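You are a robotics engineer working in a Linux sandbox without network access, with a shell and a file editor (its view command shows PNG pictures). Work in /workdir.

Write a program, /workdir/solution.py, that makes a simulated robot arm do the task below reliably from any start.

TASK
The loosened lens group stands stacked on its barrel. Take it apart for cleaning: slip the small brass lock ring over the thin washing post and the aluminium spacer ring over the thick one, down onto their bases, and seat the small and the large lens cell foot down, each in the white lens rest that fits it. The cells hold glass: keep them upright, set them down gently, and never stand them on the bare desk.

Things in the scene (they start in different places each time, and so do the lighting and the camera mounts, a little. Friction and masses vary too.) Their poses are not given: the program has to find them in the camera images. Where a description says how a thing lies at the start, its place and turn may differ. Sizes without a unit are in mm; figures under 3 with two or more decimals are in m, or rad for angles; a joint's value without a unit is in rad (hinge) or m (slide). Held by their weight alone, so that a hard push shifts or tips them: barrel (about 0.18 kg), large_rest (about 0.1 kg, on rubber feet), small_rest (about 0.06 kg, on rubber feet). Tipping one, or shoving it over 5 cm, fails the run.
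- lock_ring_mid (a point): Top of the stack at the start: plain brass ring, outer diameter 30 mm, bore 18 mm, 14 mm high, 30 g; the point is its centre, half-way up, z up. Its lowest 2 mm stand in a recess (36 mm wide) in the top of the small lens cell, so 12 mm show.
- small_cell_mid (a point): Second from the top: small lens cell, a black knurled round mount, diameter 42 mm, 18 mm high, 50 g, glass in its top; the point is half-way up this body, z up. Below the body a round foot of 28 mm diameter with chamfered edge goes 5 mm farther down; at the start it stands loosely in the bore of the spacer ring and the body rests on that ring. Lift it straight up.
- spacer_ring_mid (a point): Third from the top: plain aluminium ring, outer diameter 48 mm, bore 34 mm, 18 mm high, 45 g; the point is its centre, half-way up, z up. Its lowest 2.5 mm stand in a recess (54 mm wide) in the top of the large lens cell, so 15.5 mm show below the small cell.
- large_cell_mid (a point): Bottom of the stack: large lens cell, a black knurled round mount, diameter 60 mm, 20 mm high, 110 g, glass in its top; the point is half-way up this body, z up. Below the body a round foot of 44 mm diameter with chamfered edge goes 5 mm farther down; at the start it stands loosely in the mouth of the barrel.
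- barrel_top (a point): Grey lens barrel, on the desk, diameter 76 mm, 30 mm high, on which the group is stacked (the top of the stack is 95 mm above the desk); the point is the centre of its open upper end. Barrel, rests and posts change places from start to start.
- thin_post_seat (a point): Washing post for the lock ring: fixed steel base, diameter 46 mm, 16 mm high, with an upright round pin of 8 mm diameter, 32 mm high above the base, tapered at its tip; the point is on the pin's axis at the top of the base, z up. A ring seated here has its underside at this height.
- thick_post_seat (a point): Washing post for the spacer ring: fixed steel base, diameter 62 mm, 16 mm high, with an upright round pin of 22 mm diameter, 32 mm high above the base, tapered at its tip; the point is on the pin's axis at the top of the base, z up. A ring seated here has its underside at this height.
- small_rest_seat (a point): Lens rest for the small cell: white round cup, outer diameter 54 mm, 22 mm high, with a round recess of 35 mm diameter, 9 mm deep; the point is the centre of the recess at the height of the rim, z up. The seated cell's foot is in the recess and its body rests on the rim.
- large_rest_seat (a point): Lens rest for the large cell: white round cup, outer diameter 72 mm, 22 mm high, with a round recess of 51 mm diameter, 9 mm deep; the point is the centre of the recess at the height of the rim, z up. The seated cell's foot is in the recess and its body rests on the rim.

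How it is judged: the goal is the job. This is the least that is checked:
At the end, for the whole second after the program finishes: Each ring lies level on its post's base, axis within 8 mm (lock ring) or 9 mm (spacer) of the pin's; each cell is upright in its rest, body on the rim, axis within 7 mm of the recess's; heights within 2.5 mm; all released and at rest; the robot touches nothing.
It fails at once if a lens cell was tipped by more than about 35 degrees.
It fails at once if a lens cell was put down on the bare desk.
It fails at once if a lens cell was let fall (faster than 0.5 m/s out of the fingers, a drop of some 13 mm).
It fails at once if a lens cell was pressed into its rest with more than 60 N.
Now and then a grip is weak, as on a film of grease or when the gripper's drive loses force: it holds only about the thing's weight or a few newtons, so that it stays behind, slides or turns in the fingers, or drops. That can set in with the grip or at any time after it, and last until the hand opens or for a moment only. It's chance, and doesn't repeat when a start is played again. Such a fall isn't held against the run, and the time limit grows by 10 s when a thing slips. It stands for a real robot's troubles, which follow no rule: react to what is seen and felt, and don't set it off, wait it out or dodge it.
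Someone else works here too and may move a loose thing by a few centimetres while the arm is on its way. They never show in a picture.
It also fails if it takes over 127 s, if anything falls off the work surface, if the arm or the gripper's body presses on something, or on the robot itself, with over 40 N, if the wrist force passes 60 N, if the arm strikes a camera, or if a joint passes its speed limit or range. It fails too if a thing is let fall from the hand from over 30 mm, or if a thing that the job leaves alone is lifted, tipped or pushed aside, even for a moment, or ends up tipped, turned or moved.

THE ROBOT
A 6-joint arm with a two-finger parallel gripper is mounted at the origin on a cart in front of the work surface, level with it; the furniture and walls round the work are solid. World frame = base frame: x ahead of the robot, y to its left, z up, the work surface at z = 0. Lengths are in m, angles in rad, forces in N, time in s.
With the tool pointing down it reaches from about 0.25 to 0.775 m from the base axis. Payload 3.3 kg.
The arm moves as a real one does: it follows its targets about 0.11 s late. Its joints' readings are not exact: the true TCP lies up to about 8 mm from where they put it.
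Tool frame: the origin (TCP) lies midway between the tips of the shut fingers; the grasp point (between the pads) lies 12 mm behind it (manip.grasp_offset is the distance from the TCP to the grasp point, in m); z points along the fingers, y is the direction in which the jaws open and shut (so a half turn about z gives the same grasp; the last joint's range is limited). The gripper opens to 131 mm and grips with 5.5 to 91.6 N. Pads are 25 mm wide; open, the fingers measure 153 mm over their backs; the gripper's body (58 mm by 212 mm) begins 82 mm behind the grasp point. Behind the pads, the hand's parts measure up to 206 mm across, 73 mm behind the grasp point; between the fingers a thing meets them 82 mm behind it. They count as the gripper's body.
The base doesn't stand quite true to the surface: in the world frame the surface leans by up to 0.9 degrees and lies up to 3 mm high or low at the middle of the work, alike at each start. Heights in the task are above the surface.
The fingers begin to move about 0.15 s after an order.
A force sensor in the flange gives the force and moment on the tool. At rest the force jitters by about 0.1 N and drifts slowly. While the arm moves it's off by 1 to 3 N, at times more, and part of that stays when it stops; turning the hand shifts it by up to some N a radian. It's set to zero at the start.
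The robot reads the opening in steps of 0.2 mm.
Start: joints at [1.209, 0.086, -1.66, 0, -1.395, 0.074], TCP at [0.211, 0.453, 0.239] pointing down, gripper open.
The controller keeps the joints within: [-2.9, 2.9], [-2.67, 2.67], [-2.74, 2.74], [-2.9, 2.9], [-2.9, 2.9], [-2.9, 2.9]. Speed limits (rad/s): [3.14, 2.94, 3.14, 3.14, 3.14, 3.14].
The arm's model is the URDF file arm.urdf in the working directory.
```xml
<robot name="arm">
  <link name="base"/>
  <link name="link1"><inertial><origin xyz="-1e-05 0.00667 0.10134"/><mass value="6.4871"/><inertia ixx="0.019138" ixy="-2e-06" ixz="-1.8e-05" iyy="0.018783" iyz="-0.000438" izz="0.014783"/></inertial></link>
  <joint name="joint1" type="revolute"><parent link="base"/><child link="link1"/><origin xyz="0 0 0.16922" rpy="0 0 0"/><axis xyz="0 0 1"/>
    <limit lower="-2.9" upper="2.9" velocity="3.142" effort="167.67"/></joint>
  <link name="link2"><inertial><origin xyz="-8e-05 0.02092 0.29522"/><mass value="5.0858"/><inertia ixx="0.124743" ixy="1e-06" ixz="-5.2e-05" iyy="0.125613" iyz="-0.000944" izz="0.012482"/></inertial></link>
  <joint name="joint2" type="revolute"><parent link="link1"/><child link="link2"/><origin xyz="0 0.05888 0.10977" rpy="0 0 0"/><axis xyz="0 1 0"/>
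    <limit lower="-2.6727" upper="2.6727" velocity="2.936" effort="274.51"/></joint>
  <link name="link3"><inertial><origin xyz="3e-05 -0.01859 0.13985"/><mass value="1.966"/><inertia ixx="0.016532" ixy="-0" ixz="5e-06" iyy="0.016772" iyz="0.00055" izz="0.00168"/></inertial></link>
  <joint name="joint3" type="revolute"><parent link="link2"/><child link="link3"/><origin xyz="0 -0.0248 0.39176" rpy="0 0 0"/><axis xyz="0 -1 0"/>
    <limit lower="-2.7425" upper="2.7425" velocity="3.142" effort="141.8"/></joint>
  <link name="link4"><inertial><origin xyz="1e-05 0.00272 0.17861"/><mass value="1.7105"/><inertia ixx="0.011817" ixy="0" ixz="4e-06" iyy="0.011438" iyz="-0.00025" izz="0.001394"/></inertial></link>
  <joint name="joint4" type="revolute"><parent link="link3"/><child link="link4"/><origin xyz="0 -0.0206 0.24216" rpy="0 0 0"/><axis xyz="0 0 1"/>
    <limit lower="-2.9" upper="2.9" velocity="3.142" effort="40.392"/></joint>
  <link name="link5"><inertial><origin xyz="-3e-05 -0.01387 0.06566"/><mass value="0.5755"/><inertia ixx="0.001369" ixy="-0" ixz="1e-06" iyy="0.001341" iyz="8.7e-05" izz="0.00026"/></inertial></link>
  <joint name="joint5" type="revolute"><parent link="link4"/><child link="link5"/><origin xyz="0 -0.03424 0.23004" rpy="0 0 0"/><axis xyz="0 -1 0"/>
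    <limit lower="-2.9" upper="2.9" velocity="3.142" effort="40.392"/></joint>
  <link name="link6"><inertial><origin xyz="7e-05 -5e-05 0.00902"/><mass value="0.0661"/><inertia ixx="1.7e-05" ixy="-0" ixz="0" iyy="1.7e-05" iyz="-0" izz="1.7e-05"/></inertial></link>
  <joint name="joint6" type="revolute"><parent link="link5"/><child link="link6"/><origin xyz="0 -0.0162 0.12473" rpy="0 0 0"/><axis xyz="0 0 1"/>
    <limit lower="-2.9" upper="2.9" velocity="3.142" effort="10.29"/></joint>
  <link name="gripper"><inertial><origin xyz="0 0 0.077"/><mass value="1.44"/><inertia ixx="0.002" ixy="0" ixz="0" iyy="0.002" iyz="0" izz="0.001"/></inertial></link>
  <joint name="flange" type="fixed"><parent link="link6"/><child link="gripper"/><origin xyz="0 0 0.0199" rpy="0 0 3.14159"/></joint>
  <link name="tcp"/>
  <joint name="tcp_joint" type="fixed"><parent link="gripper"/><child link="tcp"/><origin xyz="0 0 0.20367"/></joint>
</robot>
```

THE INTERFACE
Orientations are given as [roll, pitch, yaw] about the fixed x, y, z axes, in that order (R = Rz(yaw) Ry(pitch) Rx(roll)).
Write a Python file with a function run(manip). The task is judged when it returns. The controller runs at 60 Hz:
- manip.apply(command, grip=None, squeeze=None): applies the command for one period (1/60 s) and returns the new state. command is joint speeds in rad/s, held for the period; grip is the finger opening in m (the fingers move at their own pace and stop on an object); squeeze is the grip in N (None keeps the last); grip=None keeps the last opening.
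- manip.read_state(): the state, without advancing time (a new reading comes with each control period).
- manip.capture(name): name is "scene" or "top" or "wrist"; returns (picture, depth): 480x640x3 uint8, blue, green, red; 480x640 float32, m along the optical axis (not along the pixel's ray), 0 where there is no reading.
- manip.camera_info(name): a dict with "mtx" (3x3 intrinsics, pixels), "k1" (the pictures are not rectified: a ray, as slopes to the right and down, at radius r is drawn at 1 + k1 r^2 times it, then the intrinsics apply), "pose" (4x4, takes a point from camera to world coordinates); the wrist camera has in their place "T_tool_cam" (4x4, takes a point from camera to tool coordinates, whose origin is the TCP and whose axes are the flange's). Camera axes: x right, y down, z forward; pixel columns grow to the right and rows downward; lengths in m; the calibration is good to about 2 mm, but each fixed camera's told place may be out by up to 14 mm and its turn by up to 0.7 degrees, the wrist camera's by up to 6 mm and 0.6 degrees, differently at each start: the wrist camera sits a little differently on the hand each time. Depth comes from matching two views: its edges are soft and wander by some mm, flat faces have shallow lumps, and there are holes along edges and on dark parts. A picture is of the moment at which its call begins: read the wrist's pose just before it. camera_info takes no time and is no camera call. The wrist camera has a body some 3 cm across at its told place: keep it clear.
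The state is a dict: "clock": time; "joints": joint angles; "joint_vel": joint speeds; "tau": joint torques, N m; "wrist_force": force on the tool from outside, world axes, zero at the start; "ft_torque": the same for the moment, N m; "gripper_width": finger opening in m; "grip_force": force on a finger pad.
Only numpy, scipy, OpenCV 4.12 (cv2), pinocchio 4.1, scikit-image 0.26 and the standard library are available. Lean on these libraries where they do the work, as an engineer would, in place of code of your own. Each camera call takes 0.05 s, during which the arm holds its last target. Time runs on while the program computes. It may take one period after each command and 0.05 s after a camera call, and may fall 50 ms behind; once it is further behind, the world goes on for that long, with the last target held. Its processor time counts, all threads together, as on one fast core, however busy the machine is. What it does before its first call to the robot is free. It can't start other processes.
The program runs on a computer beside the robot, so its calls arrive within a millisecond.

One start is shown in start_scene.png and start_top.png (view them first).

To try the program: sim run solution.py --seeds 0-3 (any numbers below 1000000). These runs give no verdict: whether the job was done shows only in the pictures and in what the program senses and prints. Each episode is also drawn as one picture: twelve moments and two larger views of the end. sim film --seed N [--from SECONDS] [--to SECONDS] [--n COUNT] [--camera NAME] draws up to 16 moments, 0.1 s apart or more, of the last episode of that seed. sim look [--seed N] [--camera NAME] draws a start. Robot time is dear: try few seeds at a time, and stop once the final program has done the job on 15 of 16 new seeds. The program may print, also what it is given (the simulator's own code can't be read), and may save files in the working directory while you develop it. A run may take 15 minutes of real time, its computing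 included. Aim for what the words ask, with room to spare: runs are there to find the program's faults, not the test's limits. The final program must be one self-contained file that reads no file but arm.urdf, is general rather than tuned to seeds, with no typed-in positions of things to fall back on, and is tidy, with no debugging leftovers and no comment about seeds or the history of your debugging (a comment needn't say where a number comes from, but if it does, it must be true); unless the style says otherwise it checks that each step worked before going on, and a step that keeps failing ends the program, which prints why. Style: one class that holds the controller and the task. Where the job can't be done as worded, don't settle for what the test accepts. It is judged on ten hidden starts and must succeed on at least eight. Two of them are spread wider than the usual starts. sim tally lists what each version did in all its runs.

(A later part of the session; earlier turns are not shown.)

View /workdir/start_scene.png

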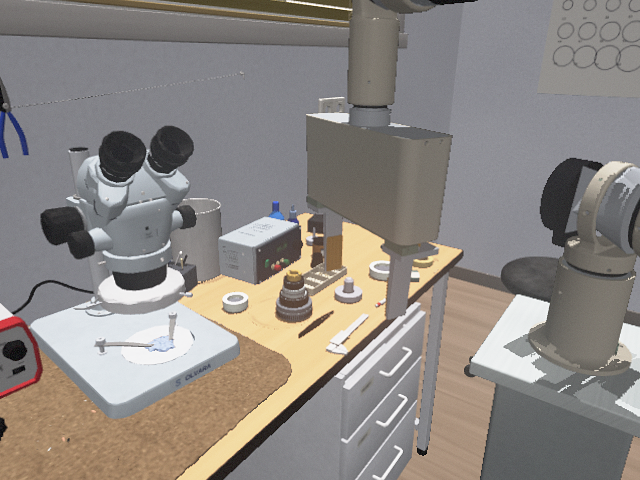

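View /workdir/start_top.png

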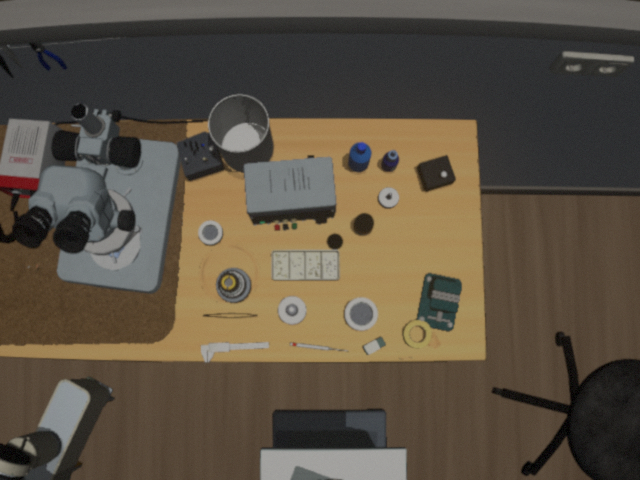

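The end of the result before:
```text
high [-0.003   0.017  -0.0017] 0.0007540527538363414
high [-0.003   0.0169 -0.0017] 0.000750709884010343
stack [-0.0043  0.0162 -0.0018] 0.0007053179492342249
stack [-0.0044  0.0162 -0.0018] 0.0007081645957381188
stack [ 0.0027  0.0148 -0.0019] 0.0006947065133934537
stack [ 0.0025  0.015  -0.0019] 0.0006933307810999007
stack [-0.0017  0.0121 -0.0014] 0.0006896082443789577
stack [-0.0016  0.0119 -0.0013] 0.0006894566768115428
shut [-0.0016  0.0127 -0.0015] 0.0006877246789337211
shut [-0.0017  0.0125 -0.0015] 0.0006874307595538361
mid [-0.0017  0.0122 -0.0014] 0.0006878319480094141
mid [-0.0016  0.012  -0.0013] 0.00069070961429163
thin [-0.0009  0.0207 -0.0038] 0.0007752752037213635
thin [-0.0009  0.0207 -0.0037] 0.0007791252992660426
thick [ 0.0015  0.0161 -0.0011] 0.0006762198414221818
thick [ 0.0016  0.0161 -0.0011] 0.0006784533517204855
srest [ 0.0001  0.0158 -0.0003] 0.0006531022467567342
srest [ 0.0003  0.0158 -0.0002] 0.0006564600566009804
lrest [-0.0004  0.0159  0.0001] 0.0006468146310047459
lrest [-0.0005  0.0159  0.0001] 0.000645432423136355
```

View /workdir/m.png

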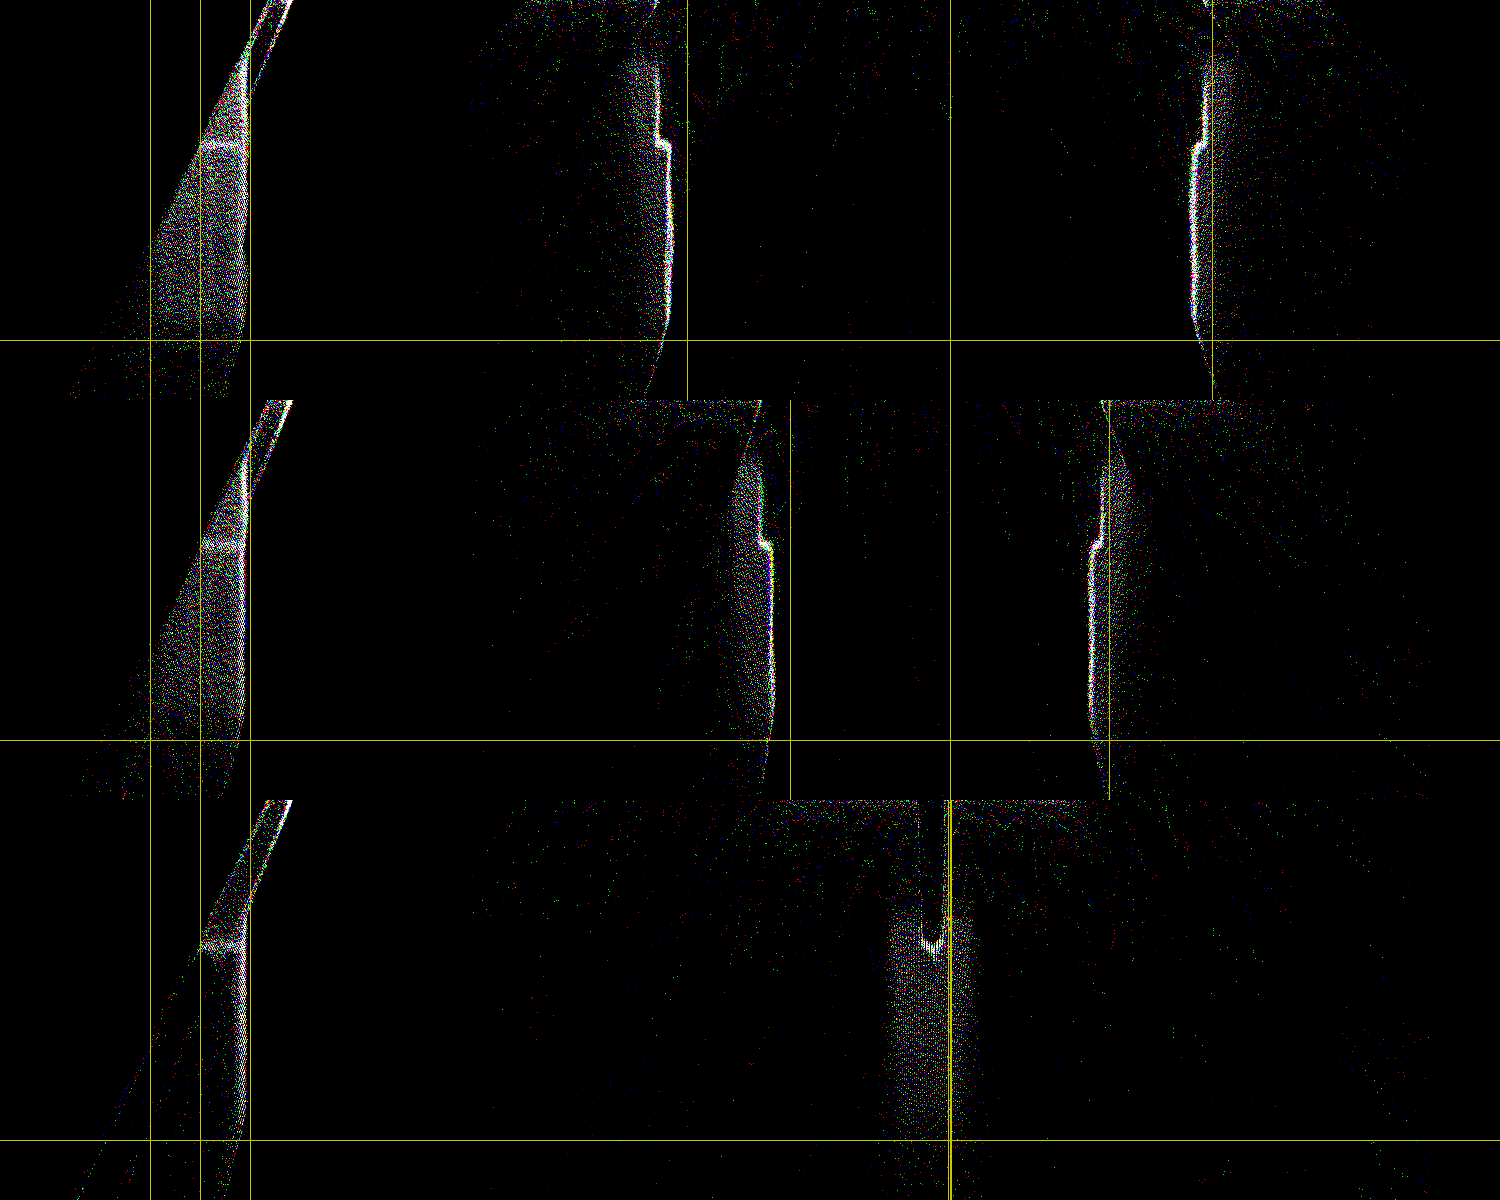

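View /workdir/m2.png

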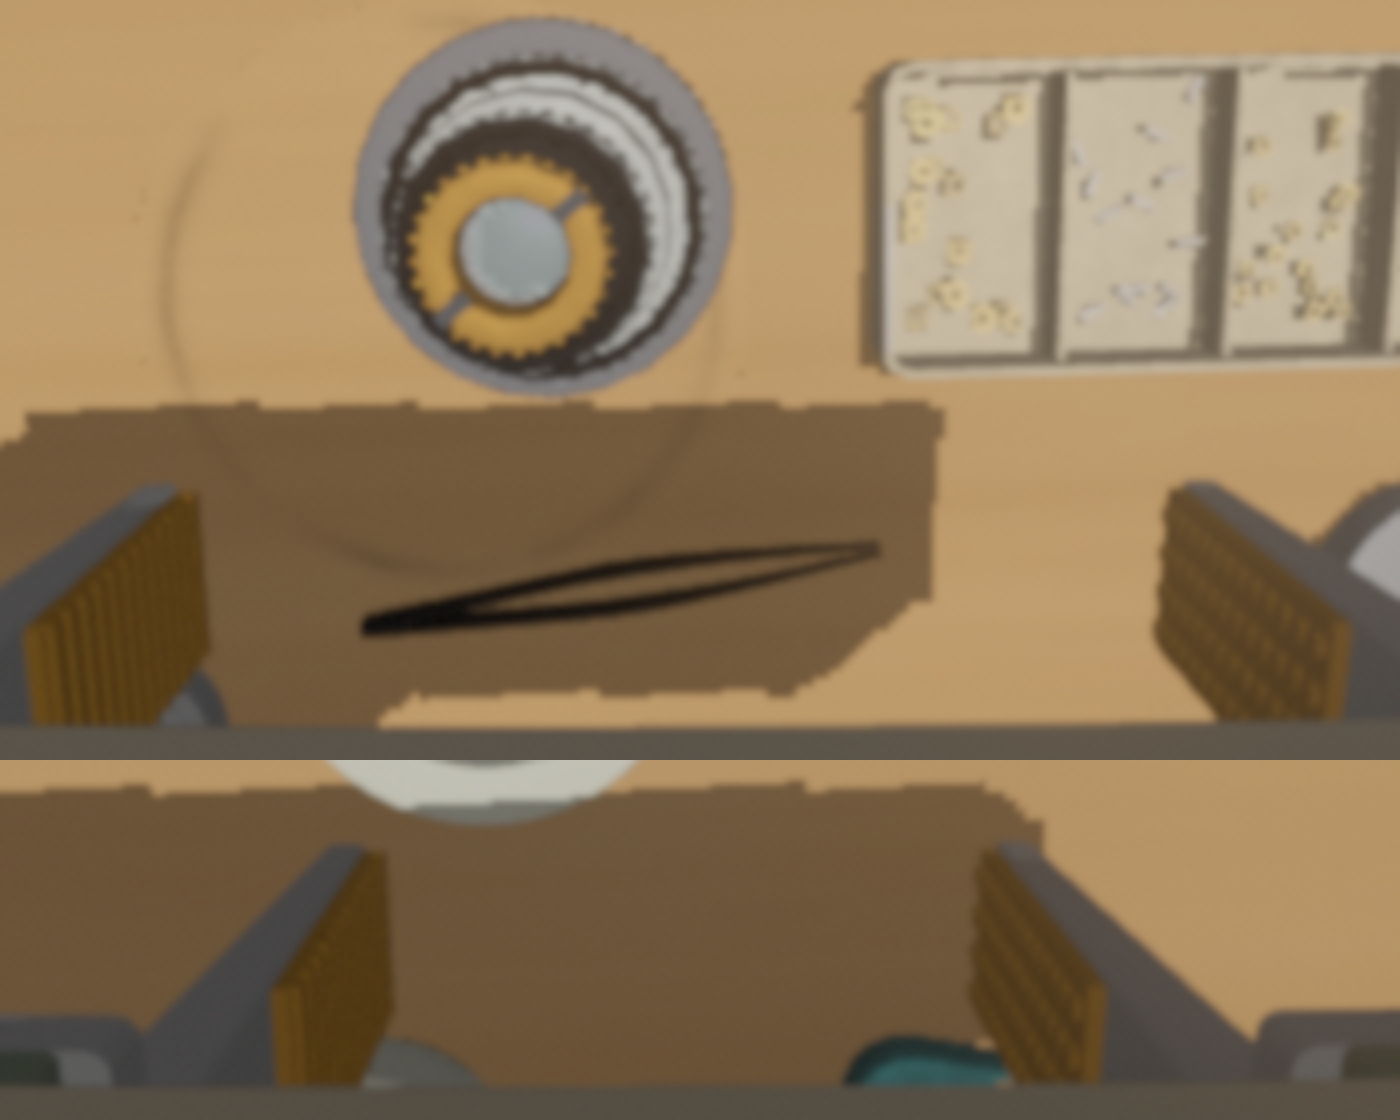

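```bash
cd /workdir; cat > solution.py <<'E'
"""Take a stacked lens group apart: rings onto their posts, cells into their rests.

Every thing of the job has a round, flat top face. The wrist camera finds that face
in depth and centres it on its colour edges. The camera's mount is calibrated on the
fingers, paths clear a height map of the desk, and parts are set down by feel.
"""
from collections import namedtuple

import cv2
import numpy as np
import pinocchio as pin
from scipy import ndimage
from scipy.interpolate import CubicSpline
from scipy.spatial.transform import Rotation

# A round top face: outer and inner radius, what is inside ("hole", "pin" or "glass"),
# and its height above what the thing rests on.
Shape = namedtuple("Shape", "name outer inner core height")
# foot: what reaches below the resting face; bite: fingertips below the top face;
# stacked: height of the top face above the desk at the start.
Job = namedtuple("Job", "part seat foot bite stacked")
# Centre and upward normal of a top face, and how well it matched (0 to 1).
Face = namedtuple("Face", "centre normal score")
# A wrist picture, the world point of each pixel, and the camera and tool poses.
View = namedtuple("View", "image points camera tool")

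JOBS = (
    Job(Shape("lock ring", 0.015, 0.009, "hole", 0.014),
        Shape("thin post", 0.023, 0.004, "pin", 0.016), 0.0, 0.0095, 0.095),
    Job(Shape("small cell", 0.021, 0.018, "glass", 0.018),
        Shape("small rest", 0.027, 0.0175, "hole", 0.022), 0.005, 0.0145, 0.083),
    Job(Shape("spacer ring", 0.024, 0.017, "hole", 0.018),
        Shape("thick post", 0.031, 0.011, "pin", 0.016), 0.0, 0.0125, 0.0655),
    Job(Shape("large cell", 0.030, 0.027, "glass", 0.020),
        Shape("large rest", 0.036, 0.0255, "hole", 0.022), 0.005, 0.0165, 0.050),
)
PIN_HEIGHT = 0.032

DT = 1 / 60
UP = np.array([0.0, 0.0, 1.0])
SQUEEZE = 30.0
JAW_PLAY = 0.016            # opening beyond a part's diameter
PAD_HALF_WIDTH = 0.0125
PAD_LEDGE = 0.0475          # the pads' upper end, behind the fingertips
FINGER_THICKNESS = 0.011

MAP_ORIGIN = np.array([0.0, -0.8])
MAP_CELL = 0.004
MAP_SIZE = (260, 400)

GOOD_MATCH = 0.6
ATTEMPTS = 5


class LensDisassembly:
    """Arm controller and task. A hand pose is [x, y, z, yaw, lean_x, lean_y]:
    the TCP, the turn about the vertical, and a rotation vector that leans the tool."""

    def __init__(self, manip):
        self.model = pin.buildModelFromUrdf("arm.urdf")
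        self.data = self.model.createData()
        self.tcp = self.model.getFrameId("tcp")
        self.rng = np.random.default_rng(0)
        self.cells = MAP_ORIGIN + (np.moveaxis(np.indices(MAP_SIZE), 0, -1) + 0.5) * MAP_CELL
        self.heights = np.full(MAP_SIZE, -1.0)
        self.tall = self.heights.copy()
        self.desk = np.zeros(3)     # z = desk . (x, y, 1)
        self.faces = {}             # shape -> where it was last seen
        self.held = None            # the job whose part is in the fingers

        self.manip = manip
        self.state = manip.read_state()
        self.joints = np.array(self.state["joints"])
        tool = self.forward(self.joints)
        self.pose = np.r_[tool[:3, 3], np.arctan2(tool[1, 0], tool[0, 0]), 0, 0]
        self.lens = manip.camera_info("wrist")
        self.mount = np.array(self.lens["T_tool_cam"])
        self.rays = self.pixel_rays(self.lens)

    # ------------------------------------------------------------------ arm

    def forward(self, joints):
        pin.framesForwardKinematics(self.model, self.data, np.asarray(joints))
        return self.data.oMf[self.tcp].homogeneous.copy()

    def tool(self):
        return self.forward(self.state["joints"])

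    @staticmethod
    def rotation(pose):
        return pin.exp3(np.r_[pose[4:], 0.0]) @ pin.rpy.rpyToMatrix(np.pi, 0.0, pose[3])

    def inverse(self, pose, joints):
        goal = pin.SE3(self.rotation(pose), pose[:3].copy())
        for _ in range(30):
            error = pin.log6(pin.SE3(self.forward(joints)).actInv(goal)).vector
            if np.linalg.norm(error) < 1e-5:
                if np.all(np.abs(joints) < self.model.upperPositionLimit - 0.03):
                    return joints
                break
            jacobian = pin.computeFrameJacobian(self.model, self.data, joints, self.tcp)
            joints = joints + np.clip(np.linalg.solve(jacobian, error), -0.3, 0.3)
        raise RuntimeError(f"the arm cannot reach {pose[:3].round(3)}")

    def step(self, pose, **gripper):
        """Command one control period towards a hand pose."""
        speeds = (self.inverse(pose, self.joints) - self.joints) / DT
        speeds /= max(1.0, np.max(np.abs(speeds) / (0.8 * self.model.velocityLimit)))
        self.state = self.manip.apply(speeds, **gripper)
        self.joints = self.joints + speeds * DT
        self.pose = pose

    def wait(self, seconds):
        for _ in range(round(seconds / DT)):
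            self.step(self.pose)

    def settle(self):
        for _ in range(40):
            self.step(self.pose)
            if np.max(np.abs(self.state["joint_vel"])) < 0.006:
                break

    def follow(self, poses):
        """Run smoothly through evenly spaced poses, from rest to rest."""
        speed, acceleration = (0.3, 0.7) if self.held else (0.5, 1.6)
        steps = np.diff(poses, axis=0) * (len(poses) - 1)
        length = np.linalg.norm(steps[:, :3], axis=1).max()
        turn = np.linalg.norm(steps[:, 3:], axis=1).max()
        duration = max(1.875 * length / speed, np.sqrt(5.8 * length / acceleration),
                       1.875 * turn / 1.7, np.sqrt(5.8 * turn / 6.0), DT)
        path = CubicSpline(np.linspace(0, 1, len(poses)), poses)
        t = np.linspace(0, 1, int(duration / DT) + 2)[1:]
        for pose in path(t ** 3 * (10 - 15 * t + 6 * t * t)):
            self.step(pose)

    def move(self, pose):
        self.follow(np.array([self.pose, pose]))

    @staticmethod
    def shifted(pose, shift):
        return np.r_[pose[:3] + shift, pose[3:]]

    def feel_towards(self, position, threshold, creep):
        """Move straight, slowly for the last `creep` metres. True if stopped by contact."""
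        self.settle()
        start, rest_force = self.pose, np.array(self.state["wrist_force"])
        length = np.linalg.norm(position - start[:3])
        direction = (position - start[:3]) / length
        done = speed = 0.0
        while done < length:
            braking = np.sqrt(0.4 * max(length - creep - done, 0.0))
            speed = min(speed + 0.2 * DT, 0.035, max(braking, 0.007))
            done = min(done + speed * DT, length)
            self.step(self.shifted(start, done * direction))
            if (rest_force - self.state["wrist_force"]) @ direction > threshold:
                lead = (self.pose[:3] - self.tool()[:3, 3]) @ direction
                for _ in range(3):
                    self.step(self.shifted(self.pose, -direction * max(lead - 0.0008, 0.0) / 3))
                self.settle()
                return True
        self.settle()
        return False

    def set_jaws(self, opening):
        """Order an opening and wait until the fingers have stopped."""
        self.step(self.pose, grip=opening, squeeze=SQUEEZE)
        self.wait(0.2)
        for _ in range(30):
            before = self.state["gripper_width"]
            self.wait(0.1)
            if abs(self.state["gripper_width"] - before) < 0.0003:
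                break

    def holding(self, part):
        return abs(self.state["gripper_width"] - 2 * part.outer) < 0.003

    # ------------------------------------------------------------ obstacles

    @staticmethod
    def height_map(points):
        """The highest point in each cell of the map, -1 where there is none."""
        points = points[np.isfinite(points[:, 2])]
        index = np.floor((points[:, :2] - MAP_ORIGIN) / MAP_CELL).astype(int)
        inside = np.all((index >= 0) & (index < MAP_SIZE), axis=1)
        heights = np.full(np.prod(MAP_SIZE), -1.0)
        np.maximum.at(heights, np.ravel_multi_index(index[inside].T, MAP_SIZE),
                      points[inside, 2].astype(float))
        return heights.reshape(MAP_SIZE)

    def map_from_above(self):
        info = self.manip.camera_info("top")
        depth = np.median([self.manip.capture("top")[1] for _ in range(3)], axis=0)
        points = self.to_points(cv2.medianBlur(depth, 3), self.pixel_rays(info), info["pose"])
        points = points.reshape(-1, 3)
        along, across = (points[:, :2] @ self.rotation(np.r_[0, 0, 0, self.joints[0], 0, 0])[:2, :2]).T
        arm = (np.abs(across) < 0.16) & (along < np.hypot(*self.pose[:2]) + 0.12)
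        self.heights = self.height_map(points[~arm])
        # Tall things can overhang, so what the wrist sees under them must not erase them.
        self.tall = ndimage.maximum_filter(np.where(self.heights > 0.14, self.heights, -1.0), 7)

    def update_map(self, view):
        points = view.points[::2, ::2]
        x, y, z = cv2.split(cv2.transform(points, np.linalg.inv(view.tool)[:3]))
        hand = (x < 0.045) & (np.abs(y) < 0.115) & (z < (0.03 if self.held else 0.005))
        seen = self.height_map(points[~ndimage.maximum_filter(hand, 9)])
        self.heights = np.where(seen > -1, seen, self.heights)

    def desk_height(self, xy):
        return xy[..., :2] @ self.desk[:2] + self.desk[2]

    def desk_normal(self):
        normal = np.r_[-self.desk[:2], 1.0]
        return normal / np.linalg.norm(normal)

    def obstacles(self, poses):
        """Tops of the map's columns that stand out of the desk near these poses."""
        heights = np.maximum(self.heights, self.tall)
        near = np.all((self.cells > poses[:, :2].min(0) - 0.15)
                      & (self.cells < poses[:, :2].max(0) + 0.15), axis=-1)
        near &= heights > self.desk_height(self.cells) + 0.005
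        return np.c_[self.cells[near], heights[near]]

    def hand_gaps(self, pose, opening, obstacles, load=None):
        """For each box of the hand and each obstacle: the gap sideways and the gap below."""
        boxes = [(0.0, PAD_HALF_WIDTH, opening / 2 + FINGER_THICKNESS, 0.0),
                 (0.0, 0.029, 0.106, 0.084),
                 (self.mount[0, 3], 0.02, 0.03, -self.mount[2, 3] - 0.02)]
        if load:
            boxes.append((0.0, load.part.outer, load.part.outer,
                          load.bite - load.part.height - load.foot))
        centre, half_x, half_y, bottom = np.array(boxes).T[:, :, None]
        x, y, z = ((obstacles - pose[:3]) @ self.rotation(pose)).T
        dx = np.maximum(np.abs(x - centre) - half_x, 0)
        dy = np.maximum(np.abs(y) - half_y, 0)
        return np.sqrt(dx * dx + dy * dy), z + bottom

    def safe_heights(self, poses):
        """The lowest TCP height at each pose that keeps hand and load well clear."""
        obstacles = self.obstacles(poses)
        heights = self.desk_height(poses) + 0.04
        for i, pose in enumerate(poses):
            beside, below = self.hand_gaps(pose, self.state["gripper_width"], obstacles, self.held)
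            gap = np.min(below[beside < 0.012], initial=1.0)
            heights[i] = max(heights[i], pose[2] + 0.018 - gap)
        return heights

    def travel(self, goal):
        """Go to the goal, or as low over it as is safe, staying close above the obstacles."""
        poses = np.linspace(self.pose, goal, 25)
        safe = ndimage.maximum_filter1d(self.safe_heights(poses), 3)
        safe[0], safe[-1] = max(safe[0], self.pose[2]), max(safe[-1], goal[2])
        way = np.linspace(0, np.linalg.norm(goal[:2] - self.pose[:2]), len(poses))
        ramps = np.max(safe - 0.5 * np.abs(way - way[:, None]), axis=1)
        poses[:, 2] = ndimage.gaussian_filter1d(ramps, 1.0, mode="nearest")
        if poses[0, 2] > self.pose[2] + 0.003:
            self.move(poses[0])
        poses[:, 2] += np.linspace(self.pose[2] - poses[0, 2], 0, len(poses))
        self.follow(poses)
        if self.pose[2] > safe[-1] + 0.005:
            self.move(np.r_[goal[:2], safe[-1], goal[3:]])

    def roomy_yaw(self, position, opening, own_radius, lean=(0.0, 0.0)):
        """The turn of the hand that leaves most room at a place, ignoring the thing there."""
        bearing = np.arctan2(position[1], position[0])
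        obstacles = self.obstacles(position[None])
        own = np.linalg.norm(obstacles[:, :2] - position[:2], axis=1) < own_radius
        obstacles = obstacles[~own]

        def merit(yaw):
            pose = np.r_[position, yaw, lean]
            beside, below = self.hand_gaps(pose, opening, obstacles)
            room = np.min(np.maximum(beside, below), axis=1, initial=0.025)
            outside = np.hypot(*self.viewpoint(position, yaw, 0.0)[:2]) - 0.72
            return (room.min() + 0.2 * room.sum() - max(outside, 0.0)
                    - 0.002 * abs(yaw - self.pose[3]) - 0.001 * abs(yaw - bearing))

        return max(bearing + np.radians(np.arange(-100, 101, 10)), key=merit)

    # --------------------------------------------------------------- vision

    @staticmethod
    def pixel_rays(info):
        pixels = np.mgrid[:640, :480].T.reshape(-1, 1, 2).astype(np.float32)
        slopes = cv2.undistortPoints(pixels, np.array(info["mtx"]), np.array([info["k1"], 0, 0, 0]))
        return cv2.convertPointsToHomogeneous(slopes).reshape(480, 640, 3)

    @staticmethod
    def to_points(depth, rays, camera):
        depth = np.where(depth > 0, depth, np.nan).astype(np.float32)
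        return cv2.transform(rays * depth[..., None], np.asarray(camera)[:3])

    def calibrate_mount(self):
        """Shift the wrist camera's told place so that the open fingers appear where they are."""
        def densest(values):
            if len(values) < 30:
                raise RuntimeError("the wrist camera does not see the fingers")
            counts, edges = np.histogram(values, np.arange(-0.1, 0.1, 0.0001))
            return edges[np.argmax(ndimage.gaussian_filter1d(counts.astype(float), 5))] + 0.00005

        clouds = [self.to_points(self.manip.capture("wrist")[1], self.rays, self.mount)
                  for _ in range(6)]
        x, y, z = np.vstack([c[(c[..., 2] > -0.062) & (c[..., 2] < -0.01)] for c in clouds]).T
        shifts = []
        for side in (-1, 1):
            pad_y = side * self.state["gripper_width"] / 2
            finger = (np.abs(y - pad_y) < 0.02) & (np.abs(x) < 0.025)
            inner = densest(y[finger & (z > -0.038)])
            behind = side * (y - inner)
            front = densest(x[finger & (z > -0.038) & (behind > 0.001)])
            ledge = densest(z[finger & (x < front - 0.003) & (behind > 0.001) & (behind < 0.0022)])
            shifts.append([PAD_HALF_WIDTH - front, pad_y - inner, -PAD_LEDGE - ledge])
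        self.mount[:3, 3] += np.mean(shifts, axis=0)
        return shifts

    def look(self, frames=3):
        """Stand still, average a few wrist pictures, and bring the height map up to date."""
        self.settle()
        tool = self.tool()
        images, depths = zip(*(self.manip.capture("wrist") for _ in range(frames)))
        depth = sum(depths) / np.maximum(sum(np.sign(d) for d in depths), 1)
        camera = tool @ self.mount
        view = View(sum(i.astype(np.float32) for i in images) / frames,
                    self.to_points(depth, self.rays, camera), camera, tool)
        self.update_map(view)
        return view

    def viewpoint(self, point, yaw, height):
        """The hand pose with the camera right over a point and the TCP `height` above it."""
        pose = np.r_[point + height * UP, yaw, 0, 0]
        return self.shifted(pose, -self.rotation(pose)[:, :2] @ self.mount[:2, 3])

    def fit_desk(self, view):
        points = view.points[::6, ::6].reshape(-1, 3)
        points = points[np.abs(points[:, 2]) < 0.02]
        if len(points) < 200:
            raise RuntimeError("the wrist camera does not see the desk")
        return self.main_plane(points, 0.0012)

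    def main_plane(self, points, tolerance):
        """Coefficients of the plane z = a x + b y + c that holds most of the points."""
        basis, z = np.c_[points[:, :2], np.ones(len(points))], points[:, 2]
        triples = self.rng.integers(len(points), size=(120, 3))
        planes = (np.linalg.pinv(basis[triples]) @ z[triples, None])[..., 0]
        votes = (np.abs(planes @ basis.T - z) < tolerance).sum(axis=1)
        plane = planes[np.argmax(votes * (np.hypot(planes[:, 0], planes[:, 1]) < 1))]
        for _ in range(3):
            on = np.abs(basis @ plane - z) < tolerance
            plane = np.linalg.lstsq(basis[on], z[on], rcond=None)[0]
        return plane

    @staticmethod
    def lean_between(source, target):
        """Rotation vector of the shortest turn from one unit vector to another."""
        return Rotation.align_vectors([target], [source])[0].as_rotvec()

    def plane_grid(self, view, centre, normal, reach, cell):
        """A square grid on a plane: its world points and their pixels in the view."""
        axes = pin.exp3(self.lean_between(UP, normal))
        ticks = np.arange(-round(reach / cell), round(reach / cell) + 1) * cell
        grid = centre + ticks[:, None, None] * axes[:, 0] + ticks[None, :, None] * axes[:, 1]
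        x, y, z = cv2.split(cv2.transform(grid, np.linalg.inv(view.camera)[:3]))
        scale = (1 + self.lens["k1"] * np.minimum((x * x + y * y) / (z * z), 2)) / z
        pixels = cv2.transform(cv2.merge([x * scale, y * scale]), np.array(self.lens["mtx"])[:2])
        return grid, pixels.astype(np.float32)

    def match_depth(self, view, shape, centre, normal, reach, cell=0.001, slab=0.003):
        """The best place for a shape's top face on a plane, within `reach` of `centre`."""
        grid, pixels = self.plane_grid(view, centre, normal, reach + shape.outer + 0.008, cell)
        points = cv2.remap(view.points, pixels, None, cv2.INTER_NEAREST, borderValue=(np.nan,) * 3)
        height = (points - centre) @ normal
        floor = -slab - (0.003 if shape.core == "glass" else 0.0)
        above, below = height > slab, height < floor
        on = (height <= slab) & (height >= floor)

        size = round((shape.outer + 0.007) / cell)
        radius = np.hypot(*np.mgrid[-size:size + 1, -size:size + 1]) * cell
        zones = [((radius > shape.outer) & (radius < shape.outer + 0.007), below, on)]
        if shape.core == "glass":
            zones.append(((radius < shape.outer) & (radius > shape.outer - 0.007), on, below))
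            zones.append((radius < shape.outer - 0.007, on, below | above))
        else:
            zones.append(((radius < shape.outer) & (radius > shape.inner), on, below))
            inside = (above, on | below) if shape.core == "pin" else (below, on)
            zones.append((radius < shape.inner, *inside))

        score, votes = 1.0, 0.0
        for zone, right, wrong in zones:
            right, wrong = (cv2.filter2D(mask.astype(np.float32), -1, zone.astype(np.float32),
                                         borderType=cv2.BORDER_CONSTANT) for mask in (right, wrong))
            score = np.minimum(score, right / np.maximum(right + wrong, 0.2 * zone.sum()))
            votes = votes + right - wrong
        allowed = np.linalg.norm(grid - centre, axis=-1) <= reach
        best = np.unravel_index(np.argmax(np.where(allowed, votes * score, -np.inf)), votes.shape)
        return Face(grid[best], normal, float(score[best]))

    def fit_face(self, view, shape, face, may_lean):
        """Refine a face's height, and its normal if it may lean, from the points on it."""
        grid, pixels = self.plane_grid(view, face.centre, face.normal, shape.outer, 0.0007)
        points = cv2.remap(view.points, pixels, None, cv2.INTER_NEAREST, borderValue=(np.nan,) * 3)
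        axes = pin.exp3(self.lean_between(UP, face.normal))
        x, y, z = ((points.reshape(-1, 3) - face.centre) @ axes).T
        radius = np.hypot(x, y)
        if shape.core == "glass":
            on = radius < shape.inner - 0.002
            z = z + 0.002
        else:
            on = (radius > shape.inner + 0.0018) & (radius < shape.outer - 0.0018)
        on &= np.abs(z) < 0.006
        if on.sum() < 40:
            return face._replace(score=0.0)
        if may_lean:
            a, b, c = self.main_plane(np.c_[x, y, z][on], 0.001)
        else:
            a, b, c = 0.0, 0.0, np.median(z[on])
        normal = axes @ [-a, -b, 1.0]
        return Face(face.centre + c * face.normal, normal / np.linalg.norm(normal), face.score)

    def centre_on_edges(self, view, shape, face):
        """Shift a face in its plane until its circles lie on the picture's colour edges."""
        cell, play = 0.0003, 0.0024
        grid, pixels = self.plane_grid(view, face.centre, face.normal, shape.outer + 0.002 + play, cell)
        image = cv2.remap(view.image, pixels, None, cv2.INTER_LINEAR)
        image = np.log(cv2.GaussianBlur(image, (0, 0), 1.0) + 20)
        down, right = cv2.Sobel(image, -1, 0, 1), cv2.Sobel(image, -1, 1, 0)
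        tensor = np.dstack([(down * down).sum(2), 2 * (down * right).sum(2), (right * right).sum(2)])
        tensor /= (tensor[..., 0] + tensor[..., 2] + 0.5)[..., None]

        margin = round(play / cell)
        size = len(grid) // 2 - margin
        u, v = np.mgrid[-size:size + 1, -size:size + 1] * cell
        radius = np.maximum(np.hypot(u, v), cell)
        circles = (shape.outer, shape.inner) if shape.core == "hole" else (shape.outer,)
        weight = sum(np.exp(-0.5 * ((radius - r) / 0.0005) ** 2) for r in circles) / radius ** 2
        template = np.dstack([u * u, u * v, v * v]) * weight[..., None]
        response = cv2.matchTemplate(tensor, template.astype(np.float32), cv2.TM_CCORR)
        column, row = cv2.minMaxLoc(response)[3]
        return face._replace(centre=grid[row + margin, column + margin])

    def find(self, view, shape, guess, reach, may_lean=False):
        """A shape's top face near a guessed one, or None if it is not there."""
        face = self.match_depth(view, shape, guess.centre, guess.normal, reach, 0.0015, 0.004)
        for _ in range(2):
            face = self.fit_face(view, shape, face, may_lean)
            face = self.match_depth(view, shape, face.centre, face.normal, 0.006)
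        if face.score < GOOD_MATCH:
            return None
        face = self.fit_face(view, shape, self.centre_on_edges(view, shape, face), may_lean)
        return face if face.score else None

    def find_leaning(self, view, shape, point):
        """A part's top face around a point, whichever way it leans, or None."""
        points = view.points[::2, ::2].reshape(-1, 3)
        offset = points - point.astype(np.float32)
        points = points[(offset[:, 0] ** 2 + offset[:, 1] ** 2 < shape.outer ** 2)
                        & (np.abs(offset[:, 2]) < 0.022)]
        for _ in range(3):
            if len(points) < 30:
                break
            a, b, c = self.main_plane(points, 0.0012)
            on = np.abs(points @ [a, b, -1] + c) < 0.002
            centre = np.r_[point[:2], point[:2] @ [a, b] + c]
            normal = np.array([-a, -b, 1]) / np.sqrt(a * a + b * b + 1)
            face = self.find(view, shape, Face(centre, normal, 0.0), 0.015, may_lean=True)
            if face:
                return face
            points = points[~on]
        return None

    # ----------------------------------------------------------------- task

    def survey(self):
        """Sweep the wrist camera over the desk to find the stack, the posts and the rests."""
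        wanted = {job.seat: job.seat.height for job in JOBS}
        wanted[JOBS[0].part] = JOBS[0].stacked
        planes = []
        for distance in (0.46, 0.6):
            for bearing in (0.35, 0.0, -0.35):
                self.travel(np.r_[distance * np.cos(bearing), distance * np.sin(bearing), 0.23, 0, 0, 0])
                view = self.look()
                planes.append(self.fit_desk(view))
                self.desk = planes[-1]
                below = view.camera[:2, 3]
                for shape, height in wanted.items():
                    centre = np.r_[below, self.desk_height(below) + height]
                    face = self.match_depth(view, shape, centre, self.desk_normal(), 0.27, 0.002)
                    face = self.find(view, shape, face, 0.005) if face.score > 0.4 else None
                    if face and (shape not in self.faces or face.score > self.faces[shape].score):
                        self.faces[shape] = face
            self.desk = np.median(planes, axis=0)
            missing = [shape.name for shape in wanted if shape not in self.faces]
            if not missing:
                return
        raise RuntimeError("could not find the " + ", the ".join(missing))

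    def grasp_pose(self, job, face, yaw=None):
        lean = self.lean_between(UP, face.normal)[:2]
        position = face.centre - job.bite * face.normal
        if yaw is None:
            yaw = self.roomy_yaw(position, 2 * job.part.outer + JAW_PLAY, job.part.outer + 0.016, lean)
        return np.r_[position, yaw, lean]

    def pick(self, job):
        """Grip a part and lift it clear. Returns what went wrong, or None."""
        part = job.part
        opening = 2 * part.outer + JAW_PLAY
        self.step(self.pose, grip=opening, squeeze=SQUEEZE)
        face = self.faces[part]
        self.travel(self.viewpoint(face.centre, self.grasp_pose(job, face)[3], 0.03))
        face = self.find(self.look(), part, face, 0.07)
        if not face:
            return "it is not where it was"
        self.faces[part] = face
        grasp = self.grasp_pose(job, face)
        self.travel(self.shifted(grasp, (job.bite + 0.02) * face.normal))
        face = self.find(self.look(), part, face, 0.005)
        if not face:
            return "it moved"
        self.faces[part] = face
        grasp = self.grasp_pose(job, face, grasp[3])
        self.move(self.shifted(grasp, (job.bite + 0.006) * face.normal))
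        if self.feel_towards(grasp[:3], 4.0, 0.0):
            self.move(self.shifted(self.pose, 0.03 * face.normal))
            return "the fingers met something on the way down"
        self.set_jaws(2 * part.outer - 0.01)
        self.held = job
        self.move(self.shifted(self.pose, 0.028 * face.normal))
        return None

    def place(self, job):
        part, seat = job.part, job.seat
        opening = 2 * part.outer + JAW_PLAY
        face = self.faces[seat]
        yaw = self.roomy_yaw(face.centre + (part.height - job.bite) * UP, opening, seat.outer + 0.008)
        self.travel(self.viewpoint(face.centre, yaw, 0.05))
        view = self.look()
        face = self.faces[seat] = self.find(view, seat, face, 0.07)
        top = self.find_leaning(view, part, view.tool[:3, 3] + job.bite * UP)
        offset = top.centre - view.tool[:3, 3]
        goal = np.r_[face.centre + part.height * UP - offset, yaw, 0, 0]
        self.travel(self.shifted(goal, ((PIN_HEIGHT if seat.core == "pin" else job.foot) + 0.015) * UP))
        view = self.look()
        self.find(view, seat, face, 0.005)
        self.find_leaning(view, part, view.tool[:3, 3] + job.bite * UP)
        print(self.feel_towards(goal[:3] - 0.004 * UP, 2.5, 0.007), self.tool()[:3, 3] - goal[:3])
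        self.set_jaws(opening)
        self.held = None
        self.travel(self.viewpoint(face.centre, yaw, 0.05))
        view = self.look()
        self.find(view, seat, face, 0.005)
        self.find_leaning(view, part, face.centre + part.height * UP)

    def run(self):
        self.calibrate_mount()
        self.map_from_above()
        self.survey()
        stack = self.faces[JOBS[0].part].centre - JOBS[0].stacked * UP
        for job in JOBS:
            self.faces[job.part] = Face(stack + job.stacked * UP, self.desk_normal(), 0.0)
            trouble = self.pick(job)
            if trouble:
                raise RuntimeError(trouble)
            stack = self.faces[job.part].centre - job.stacked * UP
            self.place(job)


def run(manip):
    try:
        LensDisassembly(manip).run()
    except RuntimeError as error:
        print(f"Stopped: {error}.")
E
cat > hook.py <<'E'

import pickle, os, time, sys
np.set_printoptions(precision=2,suppress=True,linewidth=200)
class Dev(LensDisassembly):
    def __init__(s,m):
        s.log=[];s.views=[];s.finds=[];super().__init__(m)
    def step(s,pose,**g):
        super().step(pose,**g);st=s.state
        s.log.append(np.r_[st['clock'],pose[:4],s.tool()[:3,3],st['wrist_force'],st['gripper_width'],st['grip_force']])
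    def calibrate_mount(s):
        b=s.mount[:3,3].copy();r=super().calibrate_mount();print('cal',(s.mount[:3,3]-b)*1000, r and np.array(r).ravel()*1000)
    def look(s,*a,**k):
        v=super().look(*a,**k);s.views.append(v);return v
    def centre_on_edges(s,v,sh,f):
        r=super().centre_on_edges(v,sh,f);s.es=(r.centre-f.centre)[:2]*1000;return r
    def match_depth(s,*a,**k):
        r=super().match_depth(*a,**k);s.ls=r.score;return r
    def find(s,v,sh,g,reach,*a,**k):
        f=super().find(v,sh,g,reach,*a,**k);n=len(s.views)-1
        s.finds.append((n,tuple(sh),tuple(g),reach,f and tuple(f)))
        if VERBOSE:
          if f: print('%5.1f v%d %s'%(s.state['clock'],n,sh.name),f.centre*1000,'tilt',np.degrees(f.normal[:2]),'sc %.2f'%f.score,'edge',s.es,'tool',(np.linalg.inv(v.tool)@np.r_[f.centre,1])[:3]*1000)
          else: print('%5.1f v%d %s none %.2f'%(s.state['clock'],n,sh.name,s.ls))
        return f
def run(m):
    d=Dev(m)
    try: d.run()
    except RuntimeError as e: print('Stopped',e)
    finally:
        print('end clock',d.state['clock'])
        tag='data/r%d'%(abs(d.lens['T_tool_cam'][0,3])*1e9%1e5);os.makedirs(tag,exist_ok=True);print(tag)
        pickle.dump((d.lens,d.mount,np.array(d.log),d.finds,d.heights,d.tall,d.desk),open(tag+'/log.pkl','wb'))
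        for i,v in enumerate(d.views):
            z=cv2.transform(v.points,np.linalg.inv(v.camera)[2:3])
            pickle.dump((v.image[:340].astype(np.uint8),z[:340],v.camera,v.tool),open(tag+'/v%d.pkl'%i,'wb'))
E
cat > dev.sh <<'E'
#!/bin/bash
(cat solution.py; echo "VERBOSE=${V:-1}"; cat hook.py $2) > dev.py; sim run dev.py --seeds $1
E
chmod +x dev.sh; df -h . | tail -1; ./dev.sh 1-2
```

```text
/dev/vda        252G  1.9G   80G   3% /
seed 1: ran (9.48 s, 0.73 s of it while the program computed)
  peaks (forces smoothed over 0.04 s; joint_speed as a share of its limit): {'wrist_N': 4.06, 'joint_speed': 0.31}
  printed:
    cal [2.05 4.7  1.25] [2.45 4.65 1.55 1.65 4.75 0.95]
      2.4 v0 thin post [408.16 291.06  16.75] tilt [ 0.12 -0.89] sc 0.87 edge [-22.2 -22.8] tool [ -23.96 -132.86  210.73]
      2.4 v0 small rest [ 488.95 -131.58   15.34] tilt [ 0.12 -0.89] sc 0.89 edge [-26.4 -28.5] tool [ 56.53 289.84 211.98]
      2.4 v0 thick post [430.25 -22.5   11.94] tilt [ 0.12 -0.89] sc 0.92 edge [-30.6 -30.9] tool [ -2.09 180.73 215.38]
      2.4 v0 lock ring [539.15 197.58  93.76] tilt [ 0.12 -0.89] sc 0.84 edge [-14.7 -15.3] tool [107.05 -39.32 133.8 ]
      3.8 v1 thin post none 0.53
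      3.8 v1 small rest [ 487.08 -131.83   16.49] tilt [ 0.06 -0.91] sc 0.86 edge [-26.1 -27.3] tool [ 28.09 131.46 210.73]
      3.8 v1 thick post [428.38 -23.05  12.99] tilt [ 0.06 -0.91] sc 0.92 edge [-30.3 -30. ] tool [-30.73  22.75 214.38]
      3.8 v1 large rest [ 588.08 -164.43   16.47] tilt [ 0.06 -0.91] sc 0.90 edge [-35.1 -36.9] tool [129.13 163.94 210.5 ]
      3.8 v1 lock ring [537.38 197.43  95.01] tilt [ 0.06 -0.91] sc 0.85 edge [-13.8 -13.5] tool [  77.8  -197.85  132.06]
      5.3 v2 thin post none 0.53
      5.3 v2 small rest [ 485.25 -131.29   17.92] tilt [-0.03 -0.9 ] sc 0.83 edge [-27.  -26.1] tool [ 52.46 -26.39 212.14]
      5.3 v2 thick post [426.75 -22.6   13.67] tilt [-0.03 -0.9 ] sc 0.92 edge [-31.5 -30.9] tool [  -5.9  -135.17  216.04]
      5.3 v2 large rest [ 586.15 -164.09   17.62] tilt [-0.03 -0.9 ] sc 0.85 edge [-35.1 -35.4] tool [153.31   6.55 212.77]
      7.2 v3 lock ring [539.48 196.54  94.33] tilt [ 0.06 -0.9 ] sc 0.82 edge [-14.4 -14.4] tool [70.3  -2.38 28.38]
      8.0 v4 lock ring none 0.19
    Stopped it moved
    end clock 8.0333
    data/r81205
seed 2: ran (9.68 s, 0.75 s of it while the program computed)
  peaks (forces smoothed over 0.04 s; joint_speed as a share of its limit): {'wrist_N': 4.03, 'joint_speed': 0.31}; upsets: ['small_rest was moved 19 mm at 7.0 s']
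  printed:
    cal [ 3.95 -0.5  -0.6 ] [ 3.65 -0.15 -1.05  4.25 -0.85 -0.15]
      2.4 v0 thin post [513.44 192.59  13.98] tilt [-0.05 -0.5 ] sc 0.85 edge [-22.8 -22.5] tool [ 81.25 -34.31 213.55]
      2.4 v0 small rest none 0.47
      2.4 v0 large rest [575.14 238.29  19.89] tilt [-0.05 -0.5 ] sc 0.89 edge [-35.1 -34.8] tool [142.99 -79.97 207.72]
      2.4 v0 lock ring [434.94  23.31  90.41] tilt [-0.05 -0.5 ] sc 0.83 edge [-15.3 -15.3] tool [  2.71 134.87 136.94]
      3.8 v1 thin post [512.66 192.75  14.24] tilt [-0.1  -0.53] sc 0.86 edge [-21.9 -24.9] tool [  53.35 -193.16  212.88]
      3.8 v1 small rest [ 477.87 -158.43   16.38] tilt [-0.1  -0.53] sc 0.84 edge [-26.7 -27.6] tool [ 18.94 158.06 210.87]
      3.8 v1 thick post [ 602.47 -142.13   11.12] tilt [-0.1  -0.53] sc 0.94 edge [-30.6 -30.3] tool [143.53 141.63 215.8 ]
      3.8 v1 large rest [574.67 238.76  19.59] tilt [-0.1  -0.53] sc 0.93 edge [-35.4 -33.9] tool [ 115.28 -239.23  207.37]
      3.8 v1 lock ring [434.27  23.07  90.32] tilt [-0.1  -0.53] sc 0.81 edge [-15.3 -14.1] tool [-25.06 -23.38 137.03]
      5.3 v2 thin post none 0.51
      5.3 v2 small rest [ 477.43 -157.96   16.43] tilt [-0.19 -0.53] sc 0.83 edge [-26.7 -27. ] tool [ 44.6    0.25 213.65]
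      5.3 v2 thick post [ 601.82 -141.77   11.26] tilt [-0.19 -0.53] sc 0.92 edge [-30.3 -30.3] tool [169.   -15.78 219.13]
      5.3 v2 lock ring [433.42  23.72  91.37] tilt [-0.19 -0.53] sc 0.87 edge [-16.2 -13.8] tool [   1.06 -181.38  138.27]
      7.3 v3 lock ring [433.42  23.92  91.91] tilt [-0.1  -0.53] sc 0.79 edge [-15.  -13.8] tool [70.49 -9.34 30.34]
      8.2 v4 lock ring none 0.22
    Stopped it moved
    end clock 8.2333
    data/r68611
seed 1 drawn, picture: /workdir/pics/film_4_1.png
seed 2 drawn, picture: /workdir/pics/film_4_2.png
2 run
```

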